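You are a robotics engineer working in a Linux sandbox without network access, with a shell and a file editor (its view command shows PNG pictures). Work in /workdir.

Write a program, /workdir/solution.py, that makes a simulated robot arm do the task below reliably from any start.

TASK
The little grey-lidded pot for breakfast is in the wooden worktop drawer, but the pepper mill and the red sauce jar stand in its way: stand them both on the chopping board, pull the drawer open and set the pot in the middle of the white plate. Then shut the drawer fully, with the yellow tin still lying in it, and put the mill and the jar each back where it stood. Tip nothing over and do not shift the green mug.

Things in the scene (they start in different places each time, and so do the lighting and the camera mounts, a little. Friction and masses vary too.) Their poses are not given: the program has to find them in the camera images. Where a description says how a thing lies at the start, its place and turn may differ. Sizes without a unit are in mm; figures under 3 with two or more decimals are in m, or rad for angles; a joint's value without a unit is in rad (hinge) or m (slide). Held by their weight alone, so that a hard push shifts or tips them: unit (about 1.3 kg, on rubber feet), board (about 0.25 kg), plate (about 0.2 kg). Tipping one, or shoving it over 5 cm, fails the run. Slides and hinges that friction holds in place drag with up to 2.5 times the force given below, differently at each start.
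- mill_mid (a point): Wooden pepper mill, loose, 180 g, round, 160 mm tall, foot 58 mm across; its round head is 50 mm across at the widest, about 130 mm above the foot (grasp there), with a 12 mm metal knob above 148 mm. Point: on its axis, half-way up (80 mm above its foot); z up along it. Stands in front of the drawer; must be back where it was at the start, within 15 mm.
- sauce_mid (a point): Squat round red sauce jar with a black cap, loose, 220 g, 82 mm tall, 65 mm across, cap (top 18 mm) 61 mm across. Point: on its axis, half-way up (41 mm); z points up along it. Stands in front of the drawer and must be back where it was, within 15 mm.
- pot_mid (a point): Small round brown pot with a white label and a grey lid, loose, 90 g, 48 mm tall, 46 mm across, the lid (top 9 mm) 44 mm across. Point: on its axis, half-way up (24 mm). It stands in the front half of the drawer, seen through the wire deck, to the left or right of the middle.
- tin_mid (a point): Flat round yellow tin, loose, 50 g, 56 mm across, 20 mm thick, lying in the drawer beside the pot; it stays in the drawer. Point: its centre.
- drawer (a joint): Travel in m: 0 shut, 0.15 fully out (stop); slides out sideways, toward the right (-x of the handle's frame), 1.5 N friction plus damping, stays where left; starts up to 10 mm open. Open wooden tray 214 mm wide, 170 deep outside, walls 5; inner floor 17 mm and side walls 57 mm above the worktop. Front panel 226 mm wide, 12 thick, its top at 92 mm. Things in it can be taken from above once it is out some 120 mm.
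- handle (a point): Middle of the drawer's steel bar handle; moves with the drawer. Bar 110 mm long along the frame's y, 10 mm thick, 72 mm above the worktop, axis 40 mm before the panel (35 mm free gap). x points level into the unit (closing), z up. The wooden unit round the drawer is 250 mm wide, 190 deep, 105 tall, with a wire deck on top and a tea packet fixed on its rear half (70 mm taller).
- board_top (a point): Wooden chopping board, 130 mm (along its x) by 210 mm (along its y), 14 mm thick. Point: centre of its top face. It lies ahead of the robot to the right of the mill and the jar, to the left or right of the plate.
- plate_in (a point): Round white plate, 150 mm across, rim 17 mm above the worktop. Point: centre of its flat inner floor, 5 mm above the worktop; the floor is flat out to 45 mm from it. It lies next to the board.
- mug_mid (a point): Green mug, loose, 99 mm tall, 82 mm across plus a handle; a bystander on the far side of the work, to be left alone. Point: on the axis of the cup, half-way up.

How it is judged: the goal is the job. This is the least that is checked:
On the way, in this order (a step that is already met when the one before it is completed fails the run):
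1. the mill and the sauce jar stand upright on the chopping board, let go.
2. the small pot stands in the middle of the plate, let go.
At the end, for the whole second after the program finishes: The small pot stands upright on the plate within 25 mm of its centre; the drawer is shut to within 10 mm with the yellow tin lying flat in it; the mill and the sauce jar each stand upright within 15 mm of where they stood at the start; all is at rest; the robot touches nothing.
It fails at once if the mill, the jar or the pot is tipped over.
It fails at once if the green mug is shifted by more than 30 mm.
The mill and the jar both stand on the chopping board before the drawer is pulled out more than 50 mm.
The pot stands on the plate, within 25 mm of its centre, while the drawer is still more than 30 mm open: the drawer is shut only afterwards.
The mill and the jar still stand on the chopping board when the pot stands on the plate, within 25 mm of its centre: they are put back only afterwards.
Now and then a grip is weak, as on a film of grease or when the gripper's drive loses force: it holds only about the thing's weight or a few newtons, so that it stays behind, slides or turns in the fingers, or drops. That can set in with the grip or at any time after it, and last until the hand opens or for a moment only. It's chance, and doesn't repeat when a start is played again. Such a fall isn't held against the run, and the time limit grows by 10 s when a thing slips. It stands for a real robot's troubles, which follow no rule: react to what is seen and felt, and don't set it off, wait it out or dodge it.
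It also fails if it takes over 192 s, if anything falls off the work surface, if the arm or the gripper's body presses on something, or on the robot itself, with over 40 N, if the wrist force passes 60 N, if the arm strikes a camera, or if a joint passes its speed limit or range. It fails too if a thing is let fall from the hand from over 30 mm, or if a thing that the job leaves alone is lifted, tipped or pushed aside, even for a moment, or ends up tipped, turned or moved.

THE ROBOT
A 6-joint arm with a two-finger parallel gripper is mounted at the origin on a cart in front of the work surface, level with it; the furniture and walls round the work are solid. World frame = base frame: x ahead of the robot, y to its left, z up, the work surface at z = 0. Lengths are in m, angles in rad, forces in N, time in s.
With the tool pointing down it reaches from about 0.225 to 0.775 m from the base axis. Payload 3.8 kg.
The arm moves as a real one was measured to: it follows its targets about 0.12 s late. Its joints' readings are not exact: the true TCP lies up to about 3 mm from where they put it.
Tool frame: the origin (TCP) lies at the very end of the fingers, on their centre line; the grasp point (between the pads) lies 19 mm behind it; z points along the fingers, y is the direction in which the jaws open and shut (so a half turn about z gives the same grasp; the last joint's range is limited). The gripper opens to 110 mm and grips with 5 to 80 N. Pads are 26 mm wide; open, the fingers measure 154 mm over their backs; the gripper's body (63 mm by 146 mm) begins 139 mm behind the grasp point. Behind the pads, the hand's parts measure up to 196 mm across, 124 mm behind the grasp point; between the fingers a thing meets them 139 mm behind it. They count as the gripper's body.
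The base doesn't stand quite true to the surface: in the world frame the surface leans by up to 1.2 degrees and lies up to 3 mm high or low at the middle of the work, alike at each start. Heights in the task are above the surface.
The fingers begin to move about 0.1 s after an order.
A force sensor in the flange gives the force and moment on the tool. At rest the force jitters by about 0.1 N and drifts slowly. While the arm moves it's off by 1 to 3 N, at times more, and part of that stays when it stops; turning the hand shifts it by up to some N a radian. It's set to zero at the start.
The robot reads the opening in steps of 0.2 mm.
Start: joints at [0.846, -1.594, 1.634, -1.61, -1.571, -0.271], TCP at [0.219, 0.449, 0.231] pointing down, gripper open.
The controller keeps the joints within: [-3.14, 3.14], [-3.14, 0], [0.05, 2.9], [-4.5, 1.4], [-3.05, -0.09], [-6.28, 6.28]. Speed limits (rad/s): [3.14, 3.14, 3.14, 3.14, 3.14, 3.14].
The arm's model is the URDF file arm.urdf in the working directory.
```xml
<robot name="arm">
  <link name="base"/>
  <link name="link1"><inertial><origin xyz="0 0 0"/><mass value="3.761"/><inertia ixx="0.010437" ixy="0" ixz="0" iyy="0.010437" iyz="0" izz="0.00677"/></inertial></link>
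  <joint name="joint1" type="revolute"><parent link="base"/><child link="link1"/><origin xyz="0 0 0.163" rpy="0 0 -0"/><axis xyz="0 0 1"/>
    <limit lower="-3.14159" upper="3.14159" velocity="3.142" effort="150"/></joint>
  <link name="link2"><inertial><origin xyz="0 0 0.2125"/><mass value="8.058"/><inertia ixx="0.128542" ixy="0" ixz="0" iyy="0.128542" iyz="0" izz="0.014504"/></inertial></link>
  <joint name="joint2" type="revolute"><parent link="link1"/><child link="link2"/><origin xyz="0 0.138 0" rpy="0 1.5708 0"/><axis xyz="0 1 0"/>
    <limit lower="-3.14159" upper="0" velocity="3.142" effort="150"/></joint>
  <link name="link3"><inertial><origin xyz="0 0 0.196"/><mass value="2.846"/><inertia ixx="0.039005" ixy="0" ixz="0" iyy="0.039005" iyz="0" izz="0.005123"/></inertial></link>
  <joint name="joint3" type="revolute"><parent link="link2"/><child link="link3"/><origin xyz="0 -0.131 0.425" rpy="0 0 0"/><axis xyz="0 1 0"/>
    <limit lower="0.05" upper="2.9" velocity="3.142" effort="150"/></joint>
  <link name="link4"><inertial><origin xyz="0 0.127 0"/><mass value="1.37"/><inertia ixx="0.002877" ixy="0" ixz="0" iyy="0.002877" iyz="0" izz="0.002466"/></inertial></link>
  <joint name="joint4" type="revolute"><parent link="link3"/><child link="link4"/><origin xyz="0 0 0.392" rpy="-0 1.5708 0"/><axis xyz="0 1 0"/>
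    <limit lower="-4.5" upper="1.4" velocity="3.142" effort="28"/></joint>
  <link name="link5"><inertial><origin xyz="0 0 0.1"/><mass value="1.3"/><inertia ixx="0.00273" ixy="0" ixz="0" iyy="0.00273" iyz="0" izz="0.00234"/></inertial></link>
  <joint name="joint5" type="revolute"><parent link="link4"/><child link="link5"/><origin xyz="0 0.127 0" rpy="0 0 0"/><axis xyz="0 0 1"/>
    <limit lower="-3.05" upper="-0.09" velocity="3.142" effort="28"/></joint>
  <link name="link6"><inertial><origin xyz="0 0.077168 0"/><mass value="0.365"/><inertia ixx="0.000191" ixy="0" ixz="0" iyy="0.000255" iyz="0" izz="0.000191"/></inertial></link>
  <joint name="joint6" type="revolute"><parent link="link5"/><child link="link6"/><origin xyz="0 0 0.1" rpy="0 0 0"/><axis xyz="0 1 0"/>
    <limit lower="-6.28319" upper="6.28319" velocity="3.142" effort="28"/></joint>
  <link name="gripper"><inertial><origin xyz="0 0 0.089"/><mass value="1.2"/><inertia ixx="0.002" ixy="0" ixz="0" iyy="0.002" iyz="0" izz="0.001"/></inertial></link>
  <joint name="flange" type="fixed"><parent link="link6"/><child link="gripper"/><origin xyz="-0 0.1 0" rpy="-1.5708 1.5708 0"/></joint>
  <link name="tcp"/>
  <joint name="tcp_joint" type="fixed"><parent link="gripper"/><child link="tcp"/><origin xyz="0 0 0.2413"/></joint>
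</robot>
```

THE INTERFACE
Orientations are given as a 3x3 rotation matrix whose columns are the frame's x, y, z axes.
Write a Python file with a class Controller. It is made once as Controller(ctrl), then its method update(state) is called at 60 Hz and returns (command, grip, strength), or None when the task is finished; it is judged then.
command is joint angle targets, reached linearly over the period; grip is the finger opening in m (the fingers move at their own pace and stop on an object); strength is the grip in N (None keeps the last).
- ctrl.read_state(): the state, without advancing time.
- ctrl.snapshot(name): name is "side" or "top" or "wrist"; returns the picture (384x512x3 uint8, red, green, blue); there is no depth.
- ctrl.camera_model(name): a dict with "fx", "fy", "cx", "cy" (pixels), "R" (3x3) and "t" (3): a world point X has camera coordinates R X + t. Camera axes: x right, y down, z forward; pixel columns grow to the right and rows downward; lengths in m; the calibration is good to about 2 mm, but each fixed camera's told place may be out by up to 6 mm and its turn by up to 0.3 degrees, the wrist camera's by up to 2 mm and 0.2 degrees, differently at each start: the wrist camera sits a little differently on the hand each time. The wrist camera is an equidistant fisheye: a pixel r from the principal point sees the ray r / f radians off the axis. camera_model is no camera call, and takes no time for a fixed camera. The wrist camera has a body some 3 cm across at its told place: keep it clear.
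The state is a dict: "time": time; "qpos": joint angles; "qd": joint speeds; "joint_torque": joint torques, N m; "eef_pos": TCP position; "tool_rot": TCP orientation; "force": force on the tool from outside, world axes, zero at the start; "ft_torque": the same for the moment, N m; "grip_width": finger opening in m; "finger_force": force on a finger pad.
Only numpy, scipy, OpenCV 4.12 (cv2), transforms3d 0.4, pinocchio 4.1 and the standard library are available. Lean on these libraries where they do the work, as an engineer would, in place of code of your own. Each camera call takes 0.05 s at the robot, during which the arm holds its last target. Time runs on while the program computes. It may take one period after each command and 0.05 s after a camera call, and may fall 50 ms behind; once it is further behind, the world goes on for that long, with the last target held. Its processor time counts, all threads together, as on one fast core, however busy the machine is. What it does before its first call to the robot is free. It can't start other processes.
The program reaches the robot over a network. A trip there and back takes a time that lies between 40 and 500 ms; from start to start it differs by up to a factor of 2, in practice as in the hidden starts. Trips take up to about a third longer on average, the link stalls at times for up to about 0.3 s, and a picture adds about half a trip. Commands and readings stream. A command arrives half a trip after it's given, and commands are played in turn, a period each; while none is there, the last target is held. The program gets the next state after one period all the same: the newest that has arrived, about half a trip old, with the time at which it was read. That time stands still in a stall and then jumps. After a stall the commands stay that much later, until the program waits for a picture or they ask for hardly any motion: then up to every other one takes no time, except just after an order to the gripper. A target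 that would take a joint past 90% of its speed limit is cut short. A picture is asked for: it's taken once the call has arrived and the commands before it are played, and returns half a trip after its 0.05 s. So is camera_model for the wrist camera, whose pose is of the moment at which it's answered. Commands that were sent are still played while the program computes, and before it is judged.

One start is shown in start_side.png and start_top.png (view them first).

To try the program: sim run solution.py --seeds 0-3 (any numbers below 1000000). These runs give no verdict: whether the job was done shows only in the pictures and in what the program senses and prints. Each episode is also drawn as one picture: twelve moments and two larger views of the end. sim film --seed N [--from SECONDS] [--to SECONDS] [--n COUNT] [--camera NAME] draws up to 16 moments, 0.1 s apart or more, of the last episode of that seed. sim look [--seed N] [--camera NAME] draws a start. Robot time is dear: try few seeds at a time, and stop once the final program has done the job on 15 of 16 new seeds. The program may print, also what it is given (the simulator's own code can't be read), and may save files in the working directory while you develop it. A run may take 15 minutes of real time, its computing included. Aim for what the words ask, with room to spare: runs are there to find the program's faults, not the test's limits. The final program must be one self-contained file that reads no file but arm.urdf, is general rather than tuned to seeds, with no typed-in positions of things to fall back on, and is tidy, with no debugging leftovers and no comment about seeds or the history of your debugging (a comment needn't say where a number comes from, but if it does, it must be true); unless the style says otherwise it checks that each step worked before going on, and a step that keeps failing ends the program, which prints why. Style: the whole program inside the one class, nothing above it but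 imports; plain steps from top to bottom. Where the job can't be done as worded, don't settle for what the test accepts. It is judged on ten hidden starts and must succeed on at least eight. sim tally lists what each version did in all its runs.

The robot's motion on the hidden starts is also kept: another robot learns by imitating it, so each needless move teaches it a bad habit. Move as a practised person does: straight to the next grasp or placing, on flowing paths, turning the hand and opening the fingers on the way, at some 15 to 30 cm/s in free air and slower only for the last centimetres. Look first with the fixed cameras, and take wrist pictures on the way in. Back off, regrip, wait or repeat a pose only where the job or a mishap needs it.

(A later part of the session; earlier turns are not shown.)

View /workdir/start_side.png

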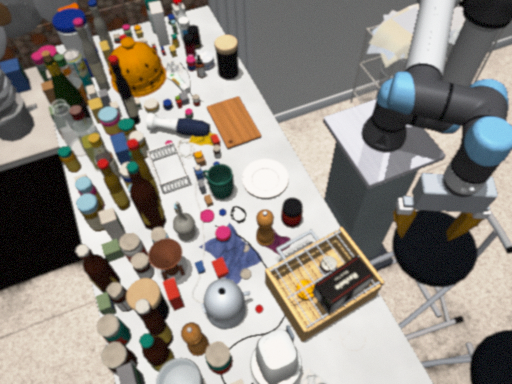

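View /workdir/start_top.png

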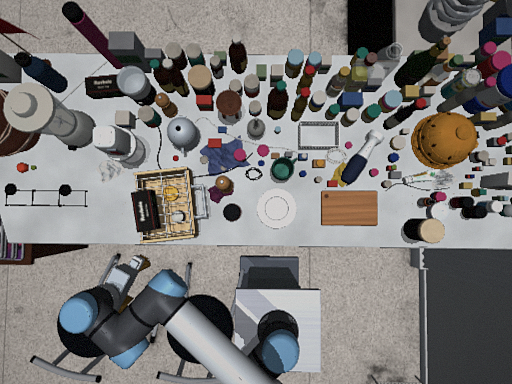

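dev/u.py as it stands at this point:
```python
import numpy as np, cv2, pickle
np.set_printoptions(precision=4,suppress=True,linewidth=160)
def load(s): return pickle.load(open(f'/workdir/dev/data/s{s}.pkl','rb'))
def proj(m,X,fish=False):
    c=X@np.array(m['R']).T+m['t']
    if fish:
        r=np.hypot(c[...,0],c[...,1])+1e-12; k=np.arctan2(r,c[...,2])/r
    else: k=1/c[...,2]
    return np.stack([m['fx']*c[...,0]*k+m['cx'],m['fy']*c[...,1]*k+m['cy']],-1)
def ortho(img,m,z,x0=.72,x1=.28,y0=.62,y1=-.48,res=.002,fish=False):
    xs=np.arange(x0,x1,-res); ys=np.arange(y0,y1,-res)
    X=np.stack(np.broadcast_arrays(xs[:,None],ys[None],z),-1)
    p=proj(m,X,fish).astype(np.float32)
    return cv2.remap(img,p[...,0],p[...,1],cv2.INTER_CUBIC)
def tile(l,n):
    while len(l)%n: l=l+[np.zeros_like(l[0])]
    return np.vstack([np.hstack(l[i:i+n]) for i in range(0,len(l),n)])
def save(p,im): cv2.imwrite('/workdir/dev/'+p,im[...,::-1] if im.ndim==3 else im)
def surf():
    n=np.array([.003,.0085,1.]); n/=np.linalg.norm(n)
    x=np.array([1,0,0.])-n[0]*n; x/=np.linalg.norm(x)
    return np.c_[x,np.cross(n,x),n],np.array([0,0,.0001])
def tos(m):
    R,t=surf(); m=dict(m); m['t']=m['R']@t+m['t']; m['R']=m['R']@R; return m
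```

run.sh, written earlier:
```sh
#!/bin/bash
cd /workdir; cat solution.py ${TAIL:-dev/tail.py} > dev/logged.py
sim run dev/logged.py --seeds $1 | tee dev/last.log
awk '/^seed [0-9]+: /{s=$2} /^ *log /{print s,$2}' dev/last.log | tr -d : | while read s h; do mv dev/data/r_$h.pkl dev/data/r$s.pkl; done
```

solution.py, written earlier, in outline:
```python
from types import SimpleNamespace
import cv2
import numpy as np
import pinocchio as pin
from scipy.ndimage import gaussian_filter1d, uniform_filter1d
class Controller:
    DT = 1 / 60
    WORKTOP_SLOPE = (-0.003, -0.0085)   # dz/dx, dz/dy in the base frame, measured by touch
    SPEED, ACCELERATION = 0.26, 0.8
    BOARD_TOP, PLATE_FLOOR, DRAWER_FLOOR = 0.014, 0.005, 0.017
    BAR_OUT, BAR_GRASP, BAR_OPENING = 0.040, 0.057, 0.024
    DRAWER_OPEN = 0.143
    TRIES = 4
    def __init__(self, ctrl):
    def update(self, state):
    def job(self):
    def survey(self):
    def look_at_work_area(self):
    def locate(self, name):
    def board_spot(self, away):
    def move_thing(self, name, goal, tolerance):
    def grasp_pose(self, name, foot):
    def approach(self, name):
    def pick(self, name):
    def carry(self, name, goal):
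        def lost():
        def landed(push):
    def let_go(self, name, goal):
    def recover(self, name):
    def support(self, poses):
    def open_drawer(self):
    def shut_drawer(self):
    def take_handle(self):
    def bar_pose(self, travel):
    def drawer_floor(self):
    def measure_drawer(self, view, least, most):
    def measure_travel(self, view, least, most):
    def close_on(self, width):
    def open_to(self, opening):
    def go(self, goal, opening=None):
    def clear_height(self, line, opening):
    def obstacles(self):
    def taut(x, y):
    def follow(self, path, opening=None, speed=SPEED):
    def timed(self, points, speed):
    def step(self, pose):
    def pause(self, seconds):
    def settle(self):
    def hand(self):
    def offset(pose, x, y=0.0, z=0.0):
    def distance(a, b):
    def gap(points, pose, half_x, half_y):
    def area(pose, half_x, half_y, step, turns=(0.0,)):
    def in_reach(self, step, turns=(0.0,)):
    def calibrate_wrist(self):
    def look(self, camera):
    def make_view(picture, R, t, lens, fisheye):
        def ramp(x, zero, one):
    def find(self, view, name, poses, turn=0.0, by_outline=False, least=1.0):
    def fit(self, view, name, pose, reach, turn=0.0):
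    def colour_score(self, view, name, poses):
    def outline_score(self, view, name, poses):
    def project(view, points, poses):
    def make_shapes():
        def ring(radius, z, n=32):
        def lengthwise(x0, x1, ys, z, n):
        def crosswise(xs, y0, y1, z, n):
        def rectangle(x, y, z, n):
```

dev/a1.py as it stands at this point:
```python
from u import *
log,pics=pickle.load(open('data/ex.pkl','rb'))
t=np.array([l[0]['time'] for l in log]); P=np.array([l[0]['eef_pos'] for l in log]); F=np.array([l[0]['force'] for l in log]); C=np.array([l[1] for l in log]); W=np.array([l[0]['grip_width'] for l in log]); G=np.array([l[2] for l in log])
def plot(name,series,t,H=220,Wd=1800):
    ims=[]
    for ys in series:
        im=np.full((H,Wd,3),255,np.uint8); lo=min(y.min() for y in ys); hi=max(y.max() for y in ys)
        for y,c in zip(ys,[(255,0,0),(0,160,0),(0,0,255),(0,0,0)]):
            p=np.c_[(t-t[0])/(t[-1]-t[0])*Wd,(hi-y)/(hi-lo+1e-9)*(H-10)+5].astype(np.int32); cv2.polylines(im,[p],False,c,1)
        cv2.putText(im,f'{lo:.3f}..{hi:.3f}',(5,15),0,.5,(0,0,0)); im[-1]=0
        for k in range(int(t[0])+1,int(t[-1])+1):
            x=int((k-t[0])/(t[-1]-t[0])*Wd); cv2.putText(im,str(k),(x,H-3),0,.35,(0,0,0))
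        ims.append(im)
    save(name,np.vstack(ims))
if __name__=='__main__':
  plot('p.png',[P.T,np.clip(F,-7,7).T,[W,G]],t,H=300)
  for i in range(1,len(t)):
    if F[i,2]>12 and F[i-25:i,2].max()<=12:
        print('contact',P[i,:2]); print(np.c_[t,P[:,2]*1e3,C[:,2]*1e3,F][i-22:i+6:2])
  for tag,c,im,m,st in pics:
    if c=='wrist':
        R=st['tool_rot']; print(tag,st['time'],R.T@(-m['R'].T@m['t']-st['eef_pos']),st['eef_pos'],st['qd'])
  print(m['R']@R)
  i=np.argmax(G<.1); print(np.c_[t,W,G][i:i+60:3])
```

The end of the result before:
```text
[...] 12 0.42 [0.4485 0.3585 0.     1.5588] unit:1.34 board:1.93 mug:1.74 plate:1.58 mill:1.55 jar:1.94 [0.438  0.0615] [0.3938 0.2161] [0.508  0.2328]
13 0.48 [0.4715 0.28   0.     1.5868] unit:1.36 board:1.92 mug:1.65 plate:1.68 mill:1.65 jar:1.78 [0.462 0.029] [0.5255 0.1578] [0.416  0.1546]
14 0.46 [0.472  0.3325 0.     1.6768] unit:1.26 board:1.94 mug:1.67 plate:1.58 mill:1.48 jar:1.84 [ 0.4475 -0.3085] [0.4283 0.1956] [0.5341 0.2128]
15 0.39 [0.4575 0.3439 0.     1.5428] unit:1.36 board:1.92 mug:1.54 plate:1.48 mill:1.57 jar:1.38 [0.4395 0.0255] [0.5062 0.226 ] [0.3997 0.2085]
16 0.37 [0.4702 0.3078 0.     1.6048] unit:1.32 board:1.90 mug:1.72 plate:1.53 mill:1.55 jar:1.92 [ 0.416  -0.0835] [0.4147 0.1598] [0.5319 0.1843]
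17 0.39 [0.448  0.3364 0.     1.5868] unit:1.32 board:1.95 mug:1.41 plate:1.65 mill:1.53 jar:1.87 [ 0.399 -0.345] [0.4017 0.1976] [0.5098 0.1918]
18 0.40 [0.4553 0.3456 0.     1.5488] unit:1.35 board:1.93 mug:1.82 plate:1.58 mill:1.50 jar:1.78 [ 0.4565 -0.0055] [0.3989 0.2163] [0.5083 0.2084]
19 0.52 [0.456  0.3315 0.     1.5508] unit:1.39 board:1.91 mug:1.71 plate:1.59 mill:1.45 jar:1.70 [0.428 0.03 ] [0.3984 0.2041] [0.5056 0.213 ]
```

```bash
cd /workdir; dev/run.sh 0
cat > dev/show.py <<'E'
from u import *
import sys; sys.path.insert(0,'/workdir')
from solution import Controller as C
from types import SimpleNamespace as NS
def plot(name,series,t,H=220,Wd=1800,marks=()):
    ims=[]
    for ys in series:
        im=np.full((H,Wd,3),255,np.uint8); lo=min(y.min() for y in ys); hi=max(y.max() for y in ys)
        for y,c in zip(ys,[(255,0,0),(0,160,0),(0,0,255),(0,0,0)]):
            p=np.c_[(t-t[0])/(t[-1]-t[0])*Wd,(hi-y)/(hi-lo+1e-9)*(H-10)+5].astype(np.int32); cv2.polylines(im,[p],False,c,1)
        cv2.putText(im,f'{lo:.3f}..{hi:.3f}',(5,15),0,.5,(0,0,0)); im[-1]=0
        for k in range(int(t[0])+1,int(t[-1])+1):
            x=int((k-t[0])/(t[-1]-t[0])*Wd); cv2.putText(im,str(k),(x,H-3),0,.35,(0,0,0))
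        ims.append(im)
    save(name,np.vstack(ims))
def get(s):
    log,pics,at=pickle.load(open(f'/workdir/dev/data/r{s}.pkl','rb'))
    return NS(log=log,pics=pics,at=at,t=np.array([l[0]['time'] for l in log]),P=np.array([l[3] for l in log]),T=np.array([l[1] for l in log]),F=np.array([l[0]['force'] for l in log]),
      M=np.array([l[0]['ft_torque'] for l in log]),W=np.array([l[0]['grip_width'] for l in log]),FF=np.array([l[0]['finger_force'] for l in log]),G=np.array([l[2] for l in log]),N=[l[4] for l in log],cpu=np.array([l[5] for l in log]))
if __name__=='__main__':
    r=get(sys.argv[1]); S=C.make_shapes()
    k=np.ones(len(r.t),bool)
    if len(sys.argv)>2: k=(r.t>float(sys.argv[2]))&(r.t<float(sys.argv[3]))
    v=np.r_[0,np.linalg.norm(np.diff(r.T[:,:3],axis=0),axis=1)*60]
    plot('p.png',[r.P[k,:2].T,[r.P[k,2]],[v[k]],r.F[k].T,[r.W[k],r.G[k]],[r.FF[k]]],r.t[k],H=200)
    l=[]
    for p in r.pics:
        im=p['img'].copy(); best={}
        for n,q,e in p['fits']:
            if n not in best or e>best[n][1]: best[n]=(q,e)
        o=f"{p['time']:.1f} lag {np.linalg.norm((p['hand']-p['target'])[:3])*1e3:.1f}"
        for n,(q,e) in best.items():
            u_,v_=C.project(NS(R=p['R'],t=p['t'],lens=p['lens'],fisheye=p['fish']),S[n].outline[:,:3],q[None])
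            for a,b in zip(u_[0],v_[0]): cv2.circle(im,(int(a+.5),int(b+.5)),0,(255,0,0) if n!='drawer' else (0,0,255),-1)
            o+=f' | {n} {q[0]*1e3:.1f} {q[1]*1e3:.1f} {q[2]*1e3:.0f} {np.degrees(q[3]):.1f} q{e:.3f}'
        print(o); cv2.putText(im,f"{p['time']:.1f}",(5,20),0,.7,(255,0,0),2); l.append(im)
    save('w.png',tile(l,4))
    print('cpu',[(round(r.t[i],1),round(r.cpu[i],3)) for i in np.where(r.cpu>.016)[0]])
E
cd dev; python3 show.py 0
```

View /workdir/dev/p.png

View /workdir/dev/w.png

```text
seed 0: ran (53.97 s, 0.28 s of it while the program computed)
  peaks (forces smoothed over 0.04 s; joint_speed as a share of its limit): {'wrist_N': 15.39, 'joint_speed': 0.55}
  printed:
    Done.
    log 30a91c
seed 0 drawn, picture: /workdir/pics/film_22_0.png
1 run
0.2 lag 0.0 | unit 453.9 338.1 0 88.1 q1.333 | board 466.0 -278.4 0 -1.1 q1.875 | mug 578.5 -8.5 0 0.0 q1.773 | plate 450.0 29.5 0 0.0 q1.554 | mill 393.9 220.1 0 88.1 q1.620 | jar 499.7 212.0 0 88.1 q1.525
2.2 lag 0.3 | mill 392.6 217.9 0 88.1 q1.667 | unit 451.8 335.9 0 89.2 q1.004 | drawer 451.8 329.4 0 89.2 q0.007
7.6 lag 0.0 | mill 463.0 -339.4 14 -1.1 q1.599
10.8 lag 0.4 | jar 500.2 219.5 0 88.1 q1.755
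15.9 lag 0.1 | jar 467.0 -255.2 14 -1.1 q1.617
19.3 lag 0.4 | unit 450.6 338.7 0 89.4 q1.165 | drawer 450.5 330.2 0 89.4 q0.009 | pot 406.8 403.1 17 89.4 q1.461
24.3 lag 0.2 | drawer 449.2 198.2 0 89.4 q0.141 | pot 407.2 270.1 17 89.4 q1.724
29.6 lag 0.0 | pot 450.2 26.3 5 0.0 q1.717
35.6 lag 0.0 | unit 449.8 334.7 0 89.0 q0.944 | drawer 449.9 337.7 0 89.0 q-0.003
43.5 lag 0.0 | jar 501.7 219.2 0 88.1 q1.661
51.6 lag 0.0 | mill 392.8 217.6 0 88.1 q1.663
cpu [(np.float64(0.0), np.float64(0.609)), (np.float64(2.0), np.float64(0.065)), (np.float64(7.4), np.float64(0.078)), (np.float64(10.6), np.float64(0.068)), (np.float64(15.7), np.float64(0.077)), (np.float64(19.1), np.float64(0.06)), (np.float64(24.0), np.float64(0.047)), (np.float64(29.2), np.float64(0.058)), (np.float64(35.3), np.float64(0.09)), (np.float64(43.3), np.float64(0.052)), (np.float64(51.4), np.float64(0.071))]
```

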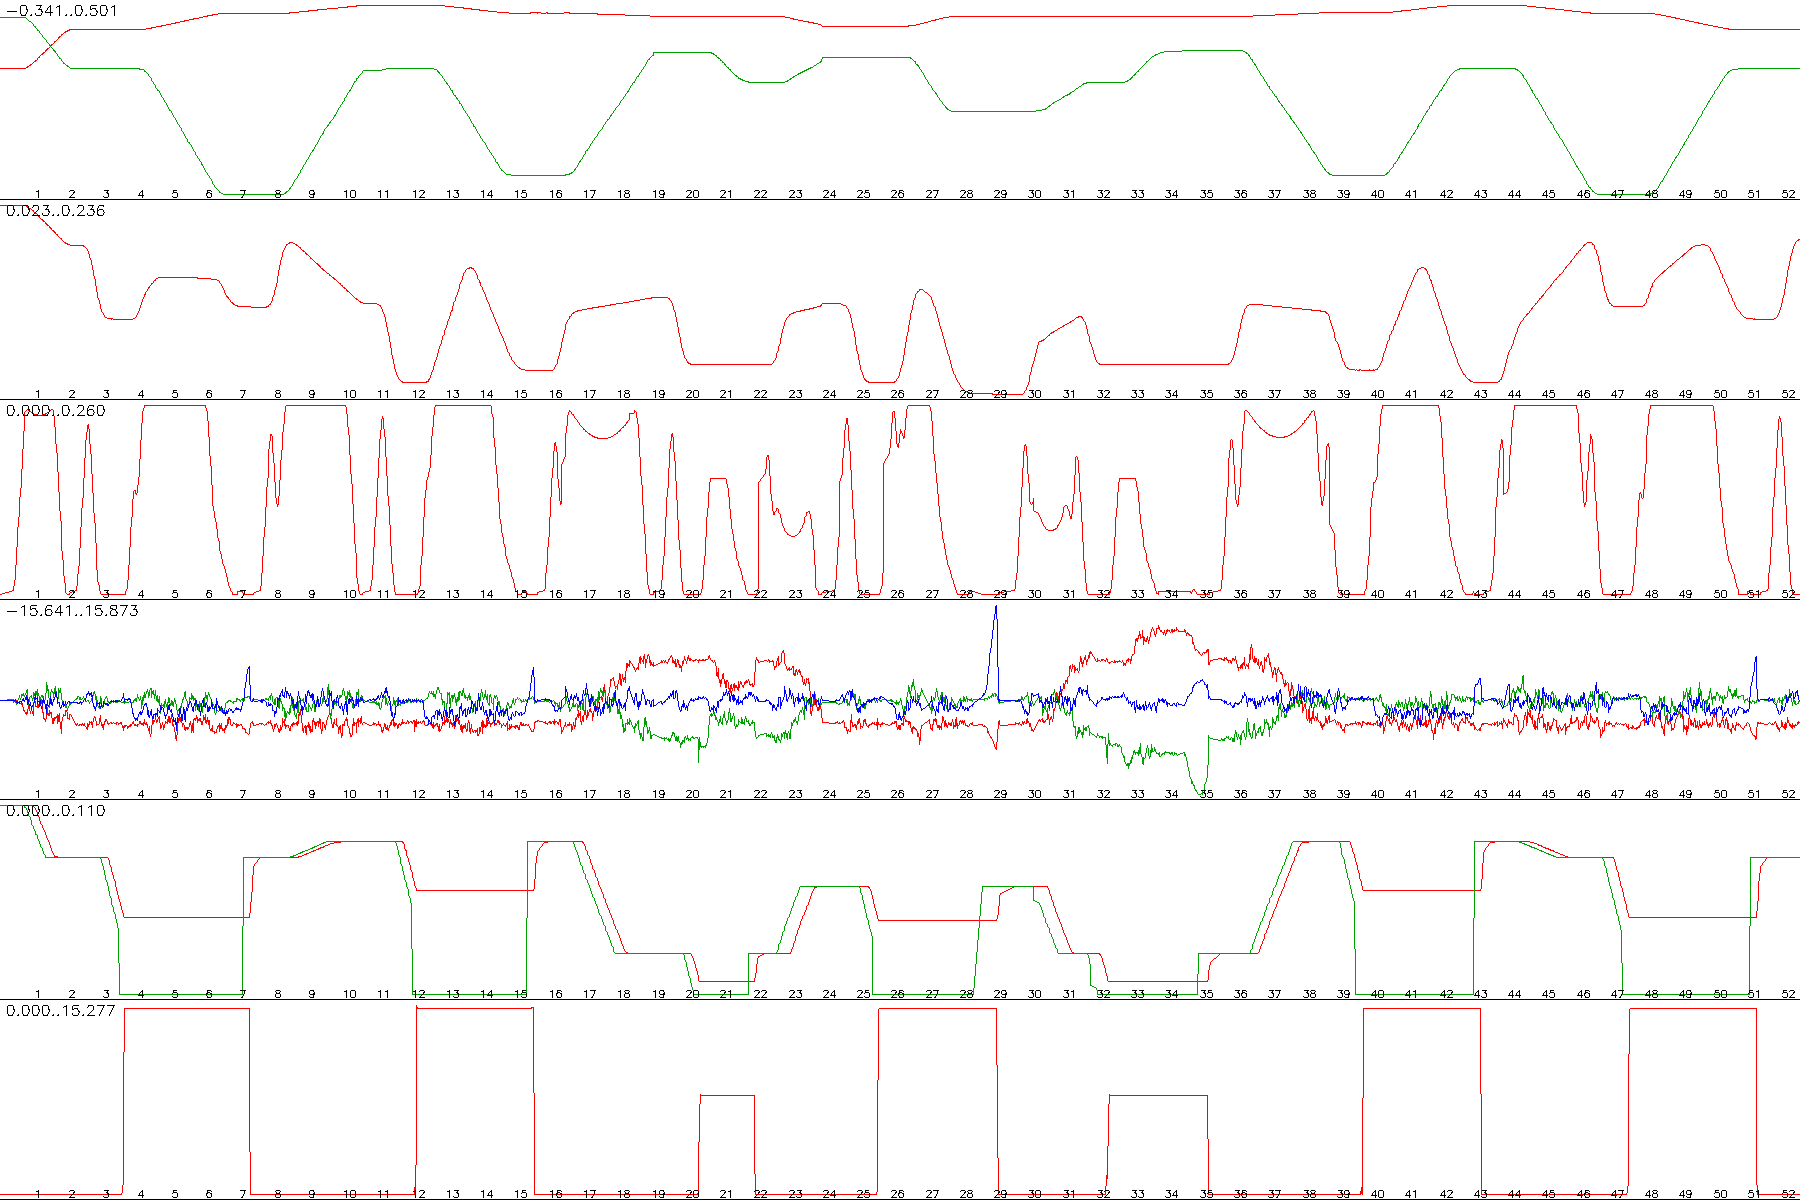

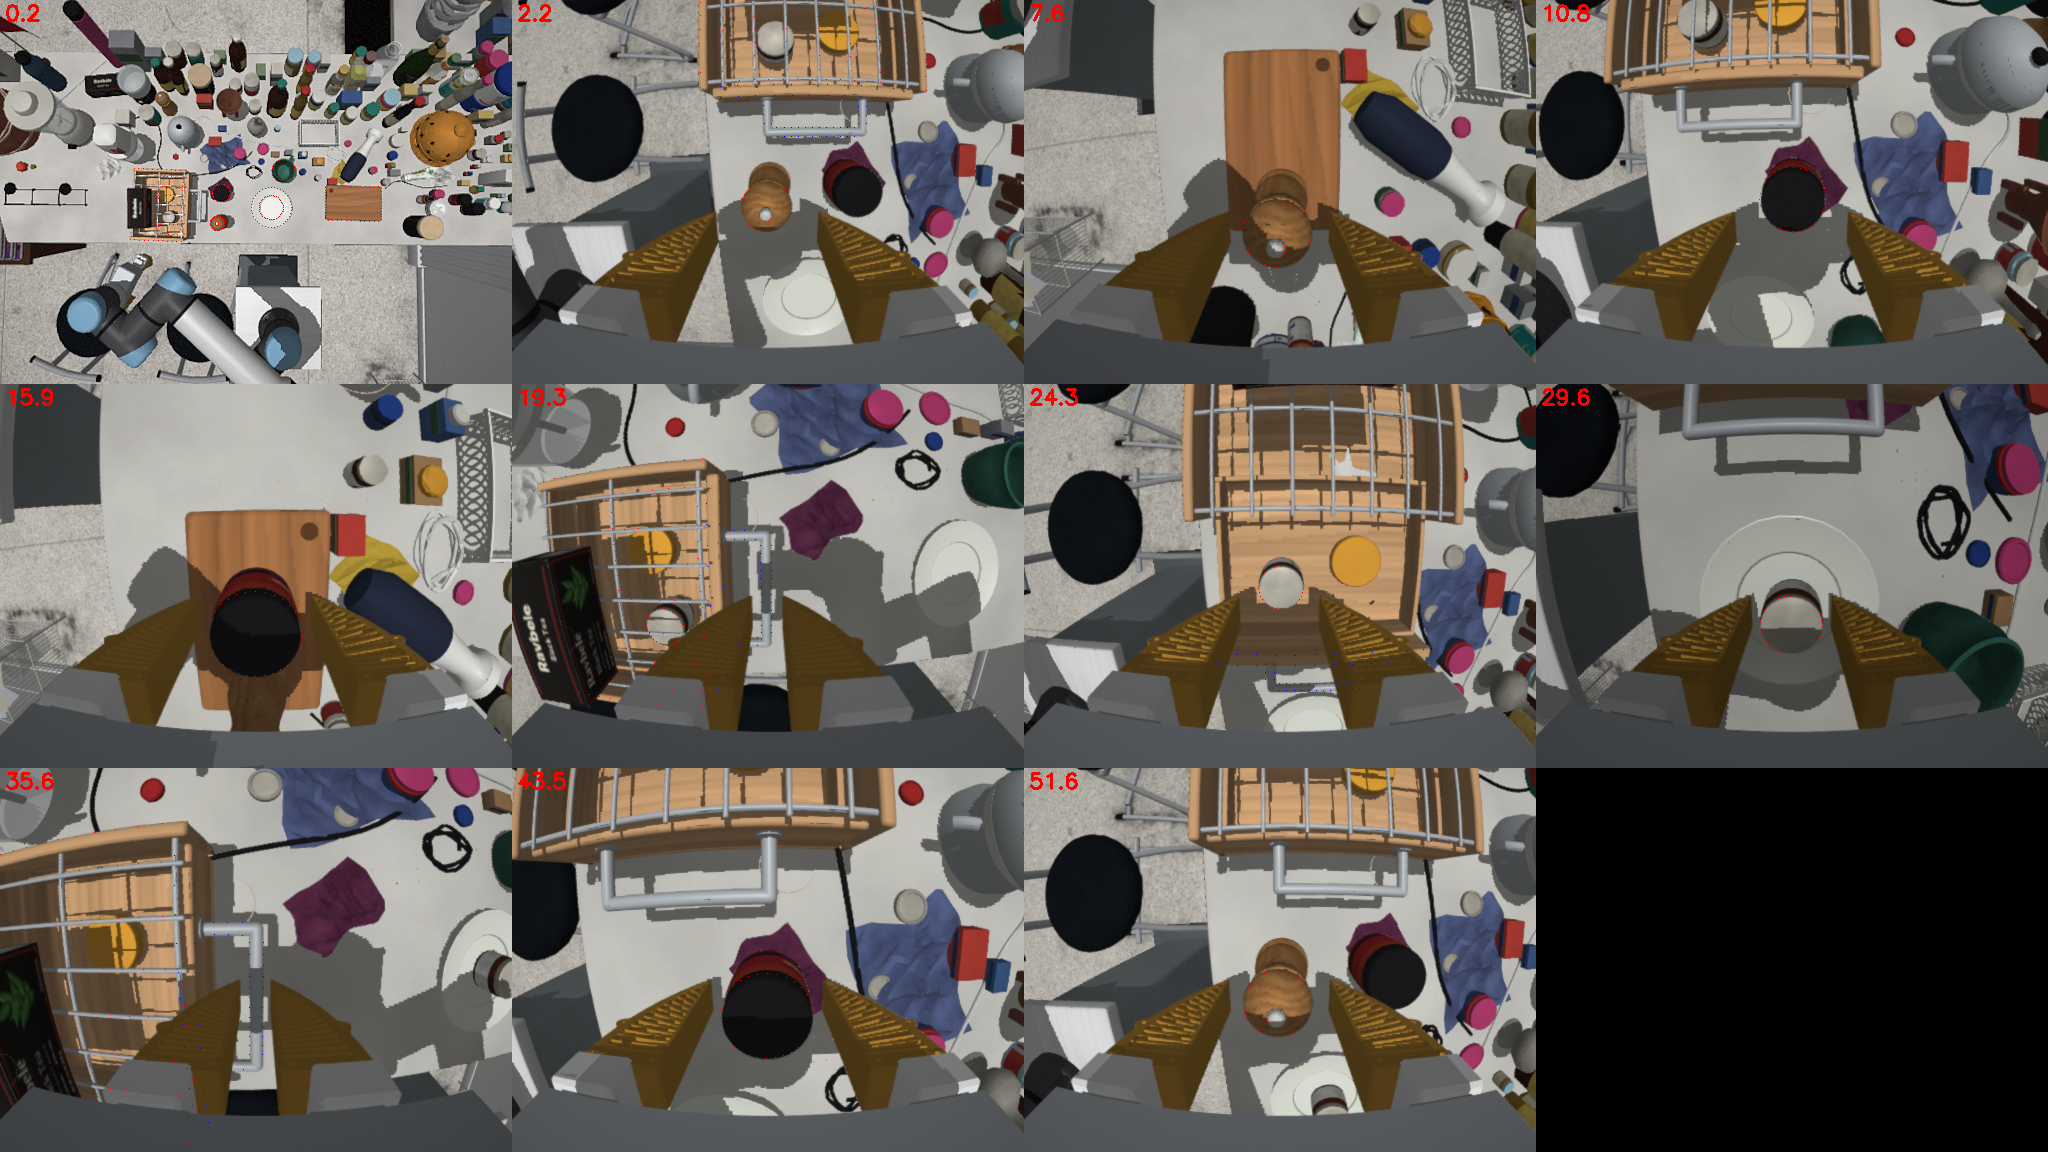

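```bash
cd /workdir; time dev/run.sh 1-6
```

```text
seed 1: ran (54.93 s, 0.53 s of it while the program computed)
  peaks (forces smoothed over 0.04 s; joint_speed as a share of its limit): {'wrist_N': 9.99, 'joint_speed': 0.53}
  printed:
    Done.
    log 0857c3
seed 2: ran (48.79 s, 0.33 s of it while the program computed)
  peaks (forces smoothed over 0.04 s; joint_speed as a share of its limit): {'wrist_N': 8.47, 'joint_speed': 0.53}
  printed:
    Done.
    log 45c20e
seed 3: ran (51.66 s, 0.44 s of it while the program computed)
  peaks (forces smoothed over 0.04 s; joint_speed as a share of its limit): {'wrist_N': 9.61, 'joint_speed': 0.52}
  printed:
    The pot slipped from the fingers.
    Done.
    log 8de1f9
seed 4: ran (49.65 s, 0.4 s of it while the program computed)
  peaks (forces smoothed over 0.04 s; joint_speed as a share of its limit): {'wrist_N': 8.28, 'joint_speed': 0.51}
  printed:
    Done.
    log afd841
seed 5: ran (56.44 s, 0.19 s of it while the program computed)
  peaks (forces smoothed over 0.04 s; joint_speed as a share of its limit): {'wrist_N': 11.01, 'joint_speed': 0.53}
  printed:
    Done.
    log 23208e
seed 6: stopped at 29.39 s: the force at the wrist passed 60 N (29.39 s, 0.14 s of it while the program computed)
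  peaks (forces smoothed over 0.04 s; joint_speed as a share of its limit): {'wrist_N': 62.87, 'joint_speed': 0.52}
  printed:
    The drawer did not come out far enough.
seed 1 drawn, picture: /workdir/pics/film_28_1.png
seed 2 drawn, picture: /workdir/pics/film_28_2.png
seed 3 drawn, picture: /workdir/pics/film_28_3.png
seed 4 drawn, picture: /workdir/pics/film_28_4.png
seed 5 drawn, picture: /workdir/pics/film_28_5.png
seed 6 drawn, picture: /workdir/pics/film_28_6.png
6 run

real	4m1.638s
user	0m0.071s
sys	0m0.048s
```

```bash
cd /workdir/dev; python3 show.py 3 20 36; cd ..; sim film --seed 6 --from 15 --to 29.4 --n 16 --camera wrist
```

View /workdir/dev/p.png

View /workdir/dev/w.png

```text
0.3 lag 0.0 | unit 462.1 344.6 0 93.1 q1.240 | board 459.3 3.9 0 0.9 q1.944 | mug 583.5 0.0 0 0.0 q1.792 | plate 410.5 -257.5 0 0.0 q1.563 | mill 413.5 206.8 0 93.1 q1.642 | jar 524.8 203.3 0 93.1 q1.683
2.7 lag 0.2 | mill 416.1 212.7 0 93.1 q1.711 | unit 463.4 348.0 0 95.4 q0.808 | drawer 463.4 348.0 0 95.4 q0.000
7.1 lag 0.0 | mill 461.2 -50.2 14 0.9 q1.637
9.3 lag 0.3 | jar 527.6 217.0 0 93.1 q1.796
13.6 lag 0.0 | jar 462.8 36.6 14 0.9 q1.603
16.3 lag 0.4 | unit 463.1 353.7 0 94.4 q1.171 | drawer 463.3 351.7 0 94.4 q0.002 | pot 412.1 414.3 17 94.4 q1.152
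21.4 lag 0.1 | drawer 473.8 214.1 0 94.4 q0.140 | pot 418.2 275.3 17 94.4 q1.682
24.7 lag 0.2 | pot 417.4 276.0 17 0.0 q1.669
30.7 lag 0.0 | pot 413.9 -252.1 5 0.0 q1.727
37.5 lag 0.0 | unit 463.6 351.3 0 95.0 q0.944 | drawer 463.5 351.8 0 95.0 q-0.001
43.4 lag 0.0 | jar 528.6 216.6 0 93.1 q1.657
49.2 lag 0.0 | mill 416.1 213.0 0 93.1 q1.682
cpu [(np.float64(0.0), np.float64(0.692)), (np.float64(2.4), np.float64(0.044)), (np.float64(6.8), np.float64(0.031)), (np.float64(9.1), np.float64(0.039)), (np.float64(13.4), np.float64(0.035)), (np.float64(16.0), np.float64(0.062)), (np.float64(21.2), np.float64(0.043)), (np.float64(24.5), np.float64(0.032)), (np.float64(30.4), np.float64(0.027)), (np.float64(37.1), np.float64(0.042)), (np.float64(43.2), np.float64(0.03)), (np.float64(49.0), np.float64(0.032))]
picture: /workdir/pics/part_0_6.png
```

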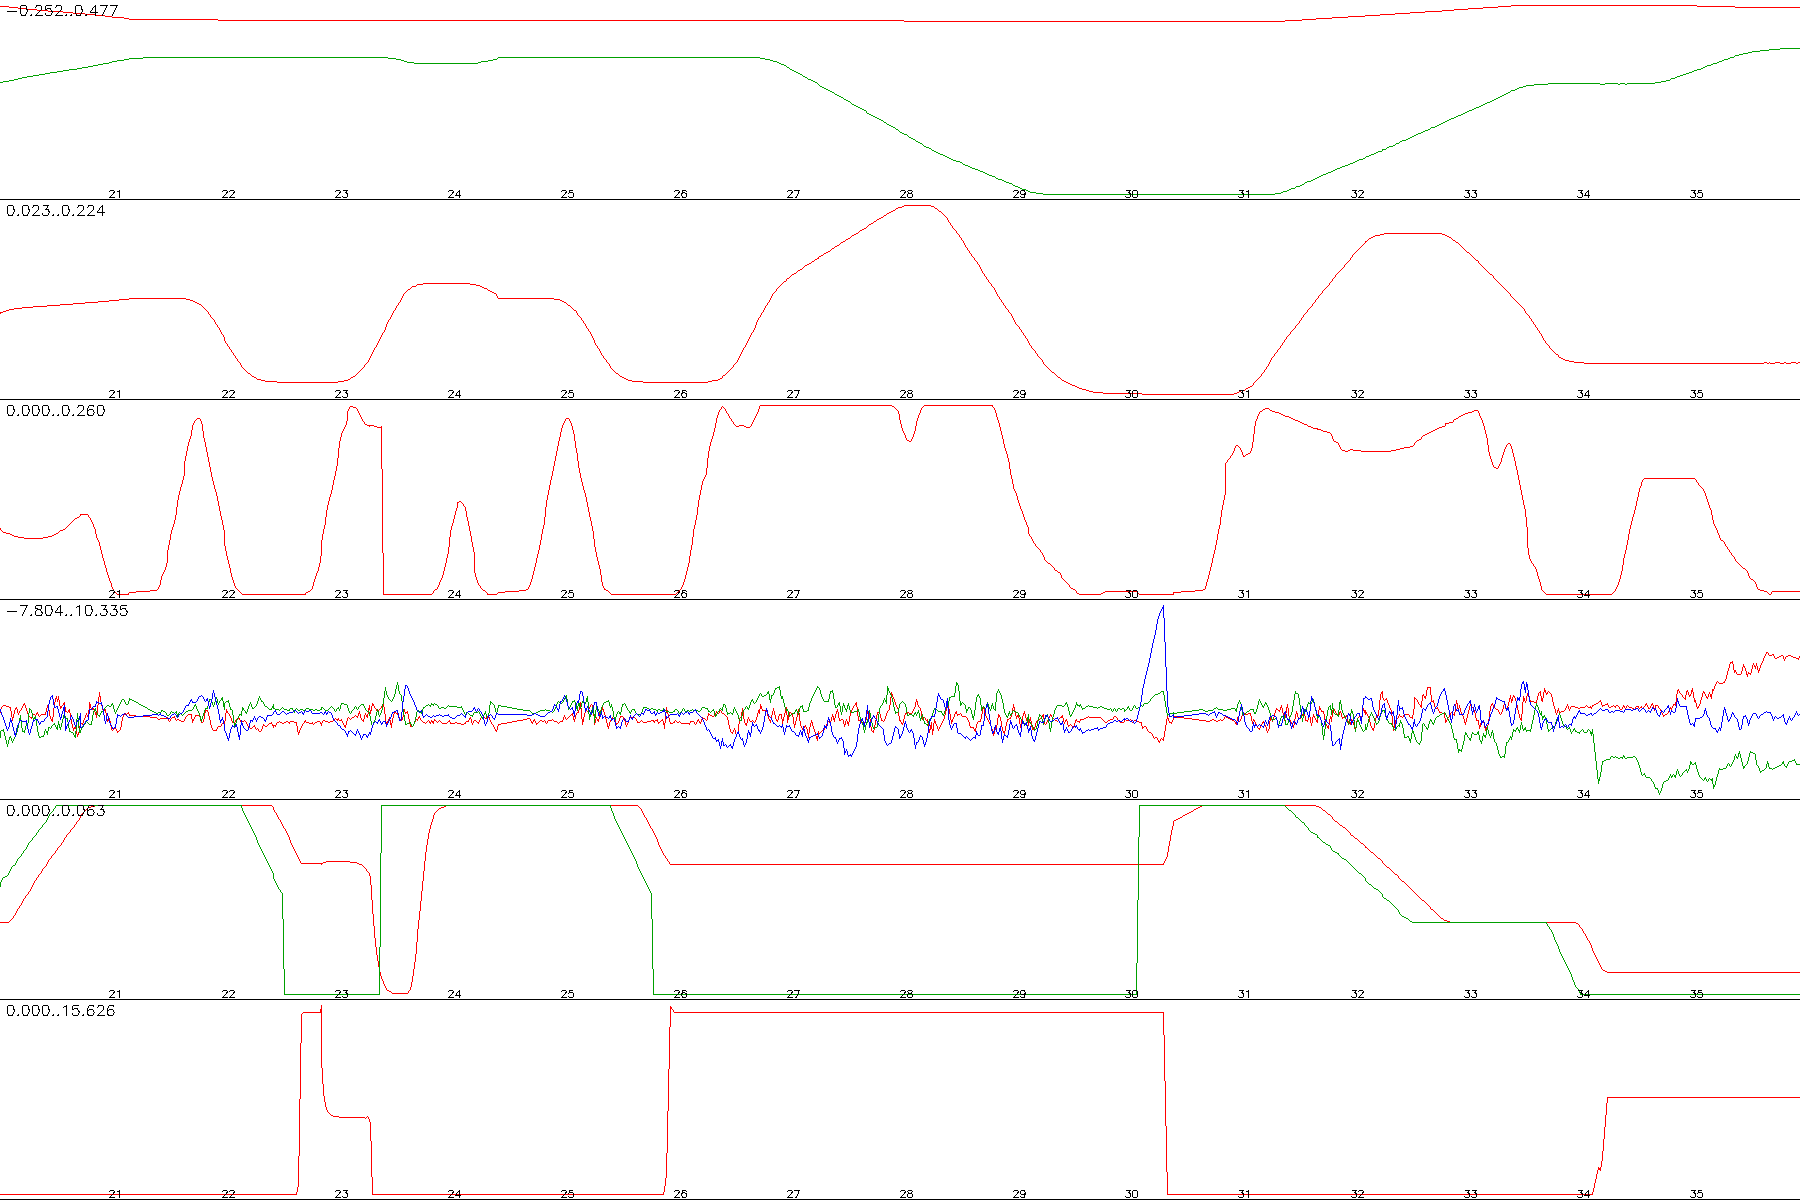

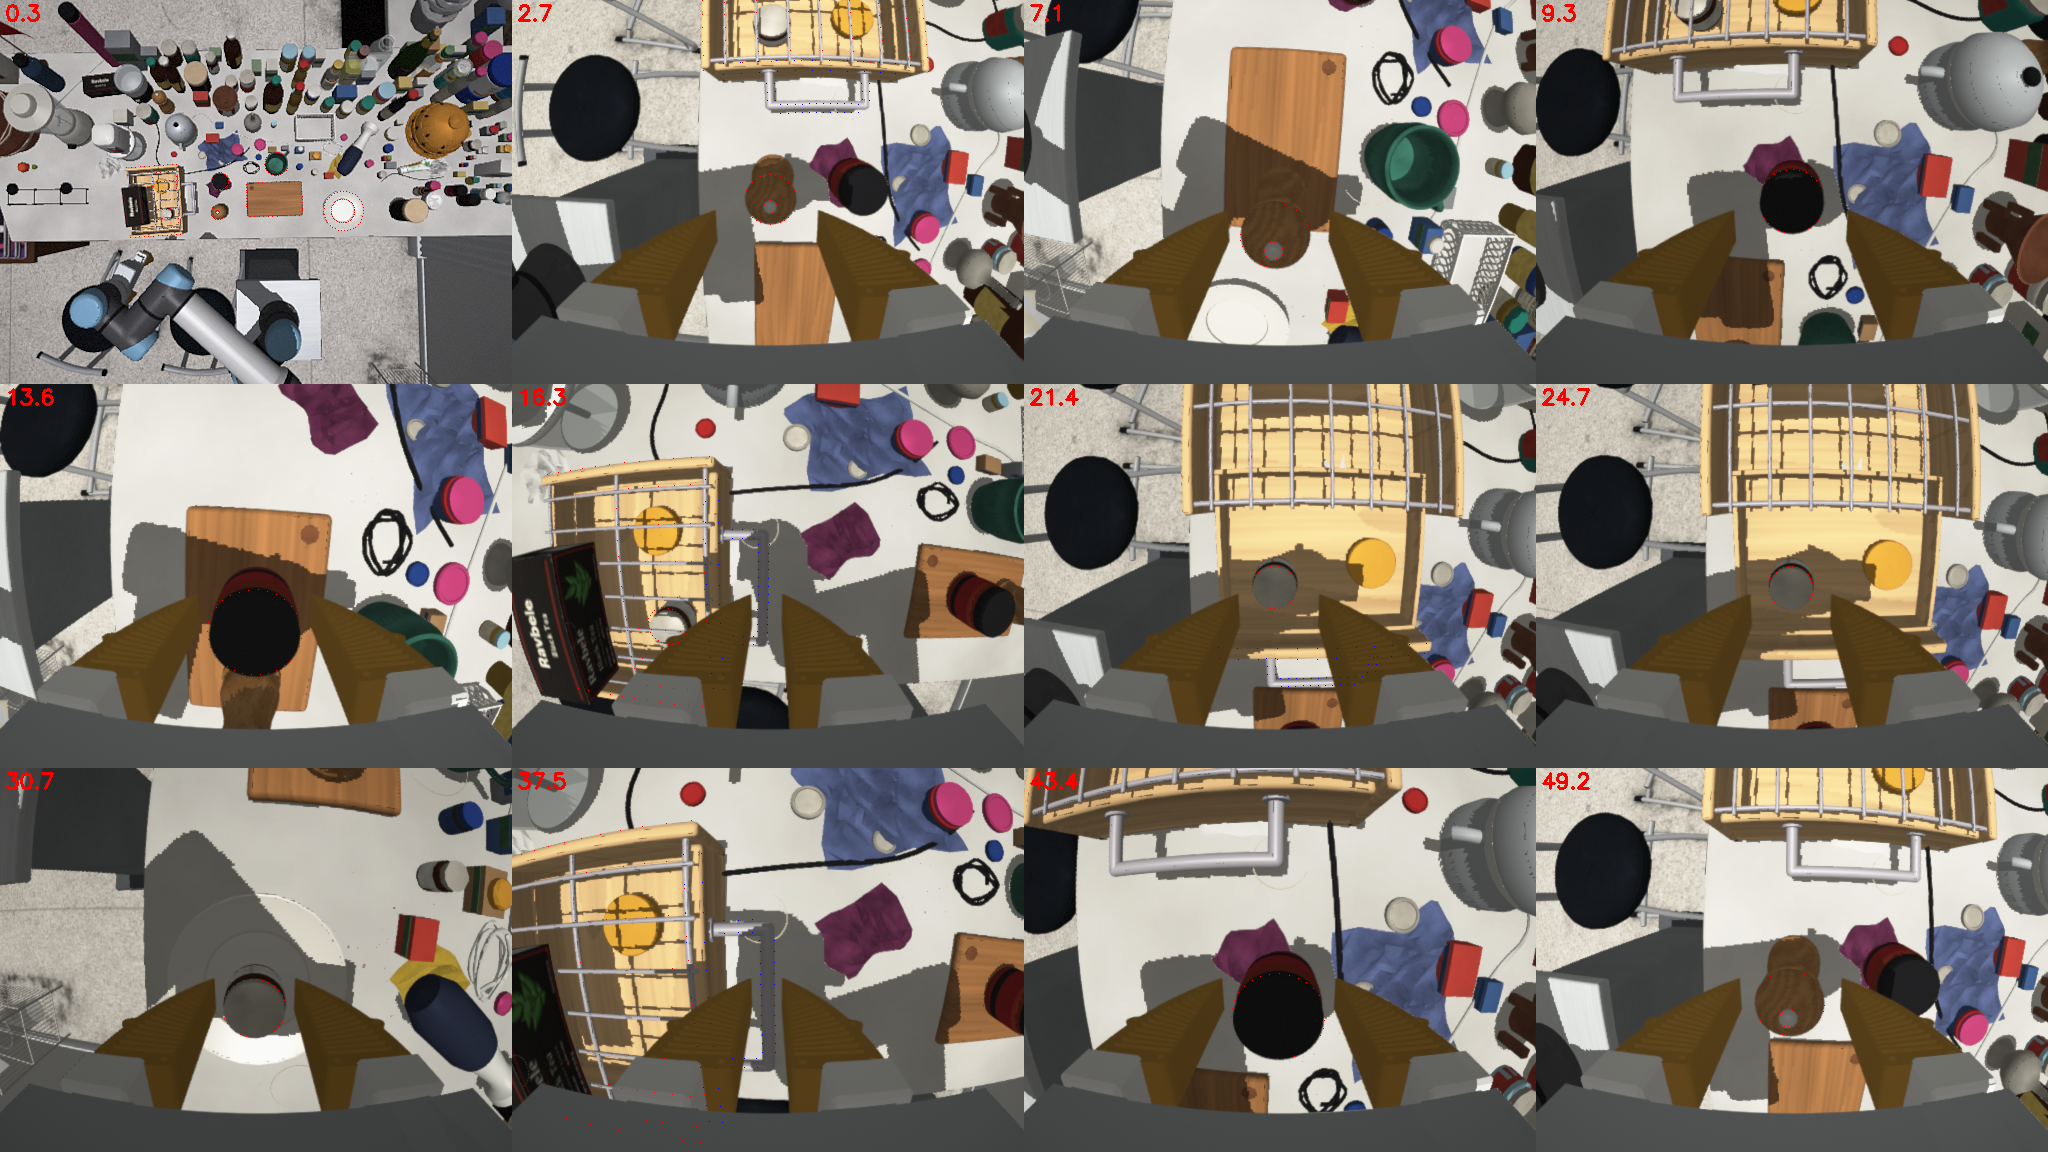

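View /workdir/pics/part_0_6.png

```bash
cd /workdir/dev; for s in 1 2 4 5; do python3 show.py $s | grep -v cpu; python3 -c "
from show import *
r=get($s)
for i in range(1,len(r.t)):
    if 'carry' in r.N[i] or 'drawer/follow' in r.N[i]:
        if abs(r.FF[i]-r.FF[i-1])>1 or abs(r.W[i]-r.W[i-1])>.0005: print('  ',r.t[i],r.N[i],r.FF[i],r.W[i])
"; done
```

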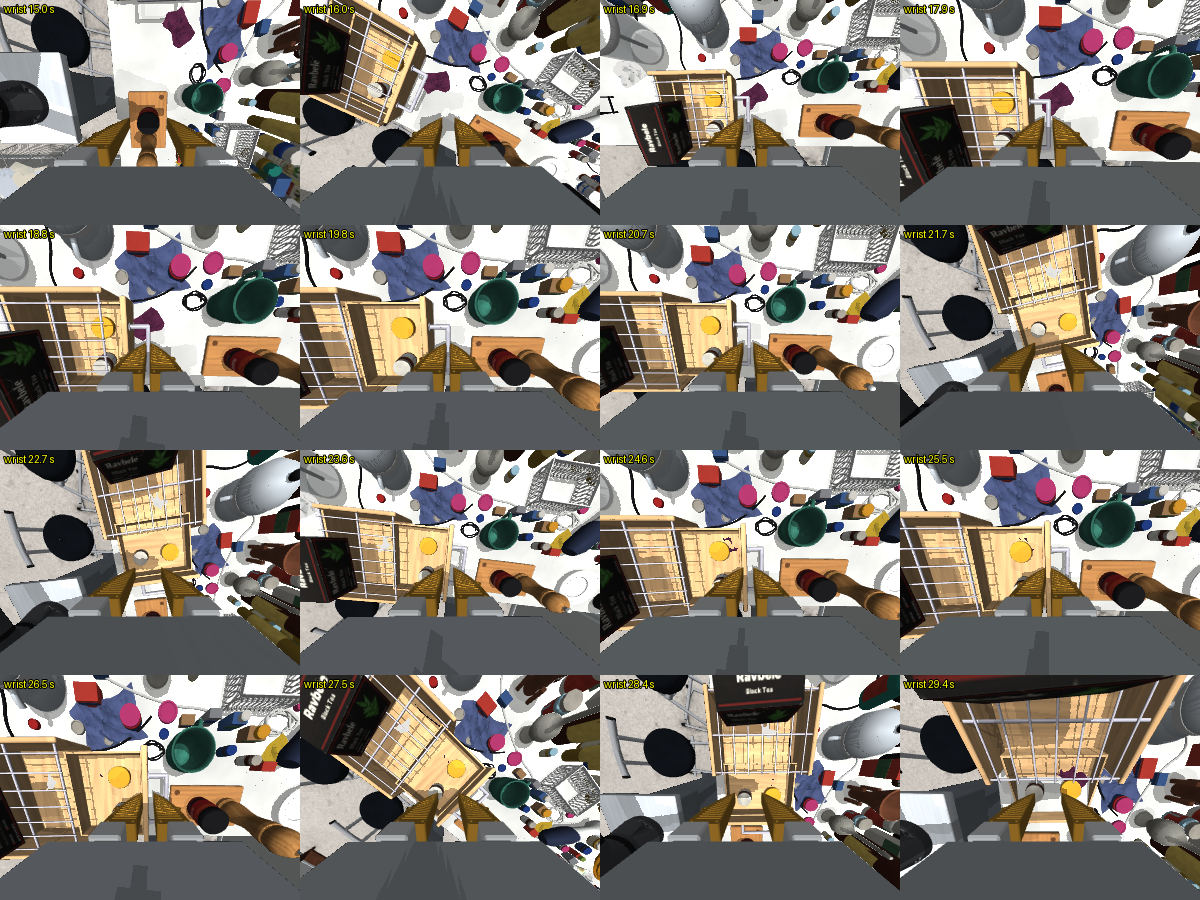

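```text
0.2 lag 0.0 | unit 461.9 374.9 0 96.9 q1.286 | board 435.3 -224.5 0 2.1 q1.945 | mug 475.5 121.5 0 0.0 q1.743 | plate 466.0 -21.0 0 0.0 q1.622 | mill 530.0 240.6 0 96.9 q1.504 | jar 423.0 234.2 0 96.9 q1.821
2.6 lag 0.3 | mill 535.1 233.6 0 96.9 q1.685 | unit 467.2 366.5 0 98.8 q0.851 | drawer 467.3 366.0 0 98.8 q0.001
8.2 lag 0.0 | mill 440.0 -290.0 14 2.1 q1.652
11.3 lag 0.3 | jar 427.0 234.4 0 96.9 q1.806
16.5 lag 0.0 | jar 438.7 -204.7 14 2.1 q1.587
19.9 lag 0.3 | unit 466.5 370.9 0 99.2 q1.180 | drawer 466.7 369.9 0 99.2 q0.001 | pot 506.8 436.9 17 99.2 q1.591
24.8 lag 0.2 | drawer 489.1 230.7 0 99.2 q0.142 | pot 528.6 298.4 17 99.2 q1.718
29.9 lag 0.0 | pot 470.9 -28.2 5 0.0 q1.689
36.1 lag 0.0 | unit 467.7 371.1 0 98.0 q0.947 | drawer 467.3 374.1 0 98.0 q-0.003
44.4 lag 0.1 | jar 426.5 234.1 0 96.9 q1.650
52.4 lag 0.0 | mill 535.4 233.4 0 96.9 q1.628
0.3 lag 0.0 | unit 445.2 331.8 0 88.1 q1.377 | board 437.6 14.6 0 3.7 q1.822 | mug 597.5 2.5 0 0.0 q1.694 | plate 389.0 -347.0 0 0.0 q1.591 | mill 503.0 206.2 0 88.1 q1.469 | jar 395.8 202.9 0 88.1 q1.833
2.7 lag 0.4 | mill 500.1 203.6 0 88.1 q1.715 | unit 442.8 327.6 0 89.3 q0.997 | drawer 442.7 322.6 0 89.3 q0.005
7.0 lag 0.0 | mill 437.8 -47.7 14 3.7 q1.668
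9.1 lag 0.3 | jar 393.0 209.0 0 88.1 q1.830
13.0 lag 0.0 | jar 434.5 38.7 14 3.7 q1.645
15.4 lag 0.2 | unit 443.0 328.6 0 92.4 q1.138 | drawer 443.2 325.1 0 92.4 q0.003 | pot 488.2 414.8 17 92.4 q1.470
20.6 lag 0.2 | drawer 449.0 185.7 0 92.4 q0.143 | pot 494.2 278.0 17 92.4 q1.728
26.9 lag 0.0 | pot 386.9 -351.2 5 0.0 q1.760
34.9 lag 0.0 | unit 444.3 327.7 0 90.9 q0.942 | drawer 444.3 330.7 0 90.9 q-0.003
40.8 lag 0.0 | jar 394.3 209.2 0 88.1 q1.681
46.4 lag 0.0 | mill 500.9 204.3 0 88.1 q1.667
0.2 lag 0.0 | unit 450.5 317.0 0 88.4 q1.331 | board 446.9 -80.7 0 -0.9 q1.931 | mug 584.5 11.5 0 0.0 q1.744 | plate 381.0 -279.5 0 0.0 q1.484 | mill 392.7 180.6 0 88.4 q1.659 | jar 497.3 182.2 0 88.4 q1.713
2.4 lag 0.5 | mill 399.7 180.4 0 88.4 q1.700 | unit 457.3 315.8 0 90.9 q0.888 | drawer 457.3 313.3 0 90.9 q0.003
7.1 lag 0.0 | mill 451.7 -139.3 14 -0.9 q1.647
9.4 lag 0.3 | jar 506.5 190.7 0 88.4 q1.795
13.6 lag 0.0 | jar 455.8 -53.7 14 -0.9 q1.600
16.3 lag 0.1 | unit 459.8 313.9 0 91.5 q1.218 | drawer 459.9 311.4 0 91.5 q0.003 | pot 502.3 374.5 17 91.5 q1.552
21.3 lag 0.2 | drawer 463.5 174.4 0 91.5 q0.140 | pot 505.3 237.8 17 91.5 q1.697
27.1 lag 0.0 | pot 388.5 -279.4 5 0.0 q1.677
34.8 lag 0.0 | unit 458.8 313.6 0 90.7 q0.899 | drawer 458.8 316.6 0 90.7 q-0.003
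41.1 lag 0.0 | jar 507.8 190.6 0 88.4 q1.681
47.2 lag 0.0 | mill 400.2 179.9 0 88.4 q1.692
0.4 lag 0.0 | unit 455.5 390.5 0 91.6 q1.261 | board 407.8 -245.1 0 3.2 q1.942 | mug 551.5 39.5 0 0.0 q1.717 | plate 425.0 -43.0 0 0.0 q1.502 | mill 405.3 254.0 0 91.6 q1.565 | jar 506.4 271.9 0 91.6 q1.778
2.4 lag 0.1 | mill 407.5 257.1 0 91.6 q1.674 | unit 456.0 392.0 0 93.2 q0.822 | drawer 456.5 384.5 0 93.2 q0.007
8.0 lag 0.0 | mill 412.3 -300.2 14 3.2 q1.686
11.5 lag 0.4 | jar 509.9 282.2 0 91.6 q1.703
16.9 lag 0.0 | jar 410.3 -215.7 14 3.2 q1.595
20.4 lag 0.2 | unit 456.1 390.8 0 91.8 q1.251 | drawer 456.1 392.3 0 91.8 q-0.001 | pot 499.5 457.2 17 91.8 q1.479
25.5 lag 0.1 | drawer 460.6 251.4 0 91.8 q0.140 | pot 503.5 315.5 17 91.8 q1.636
30.8 lag 0.0 | pot 428.7 -41.9 5 0.0 q1.684
37.6 lag 0.0 | unit 456.3 393.8 0 91.9 q0.852 | drawer 456.3 392.8 0 91.9 q0.001
45.6 lag 0.0 | jar 511.4 282.3 0 91.6 q1.635
53.8 lag 0.0 | mill 408.8 256.4 0 91.6 q1.637
```

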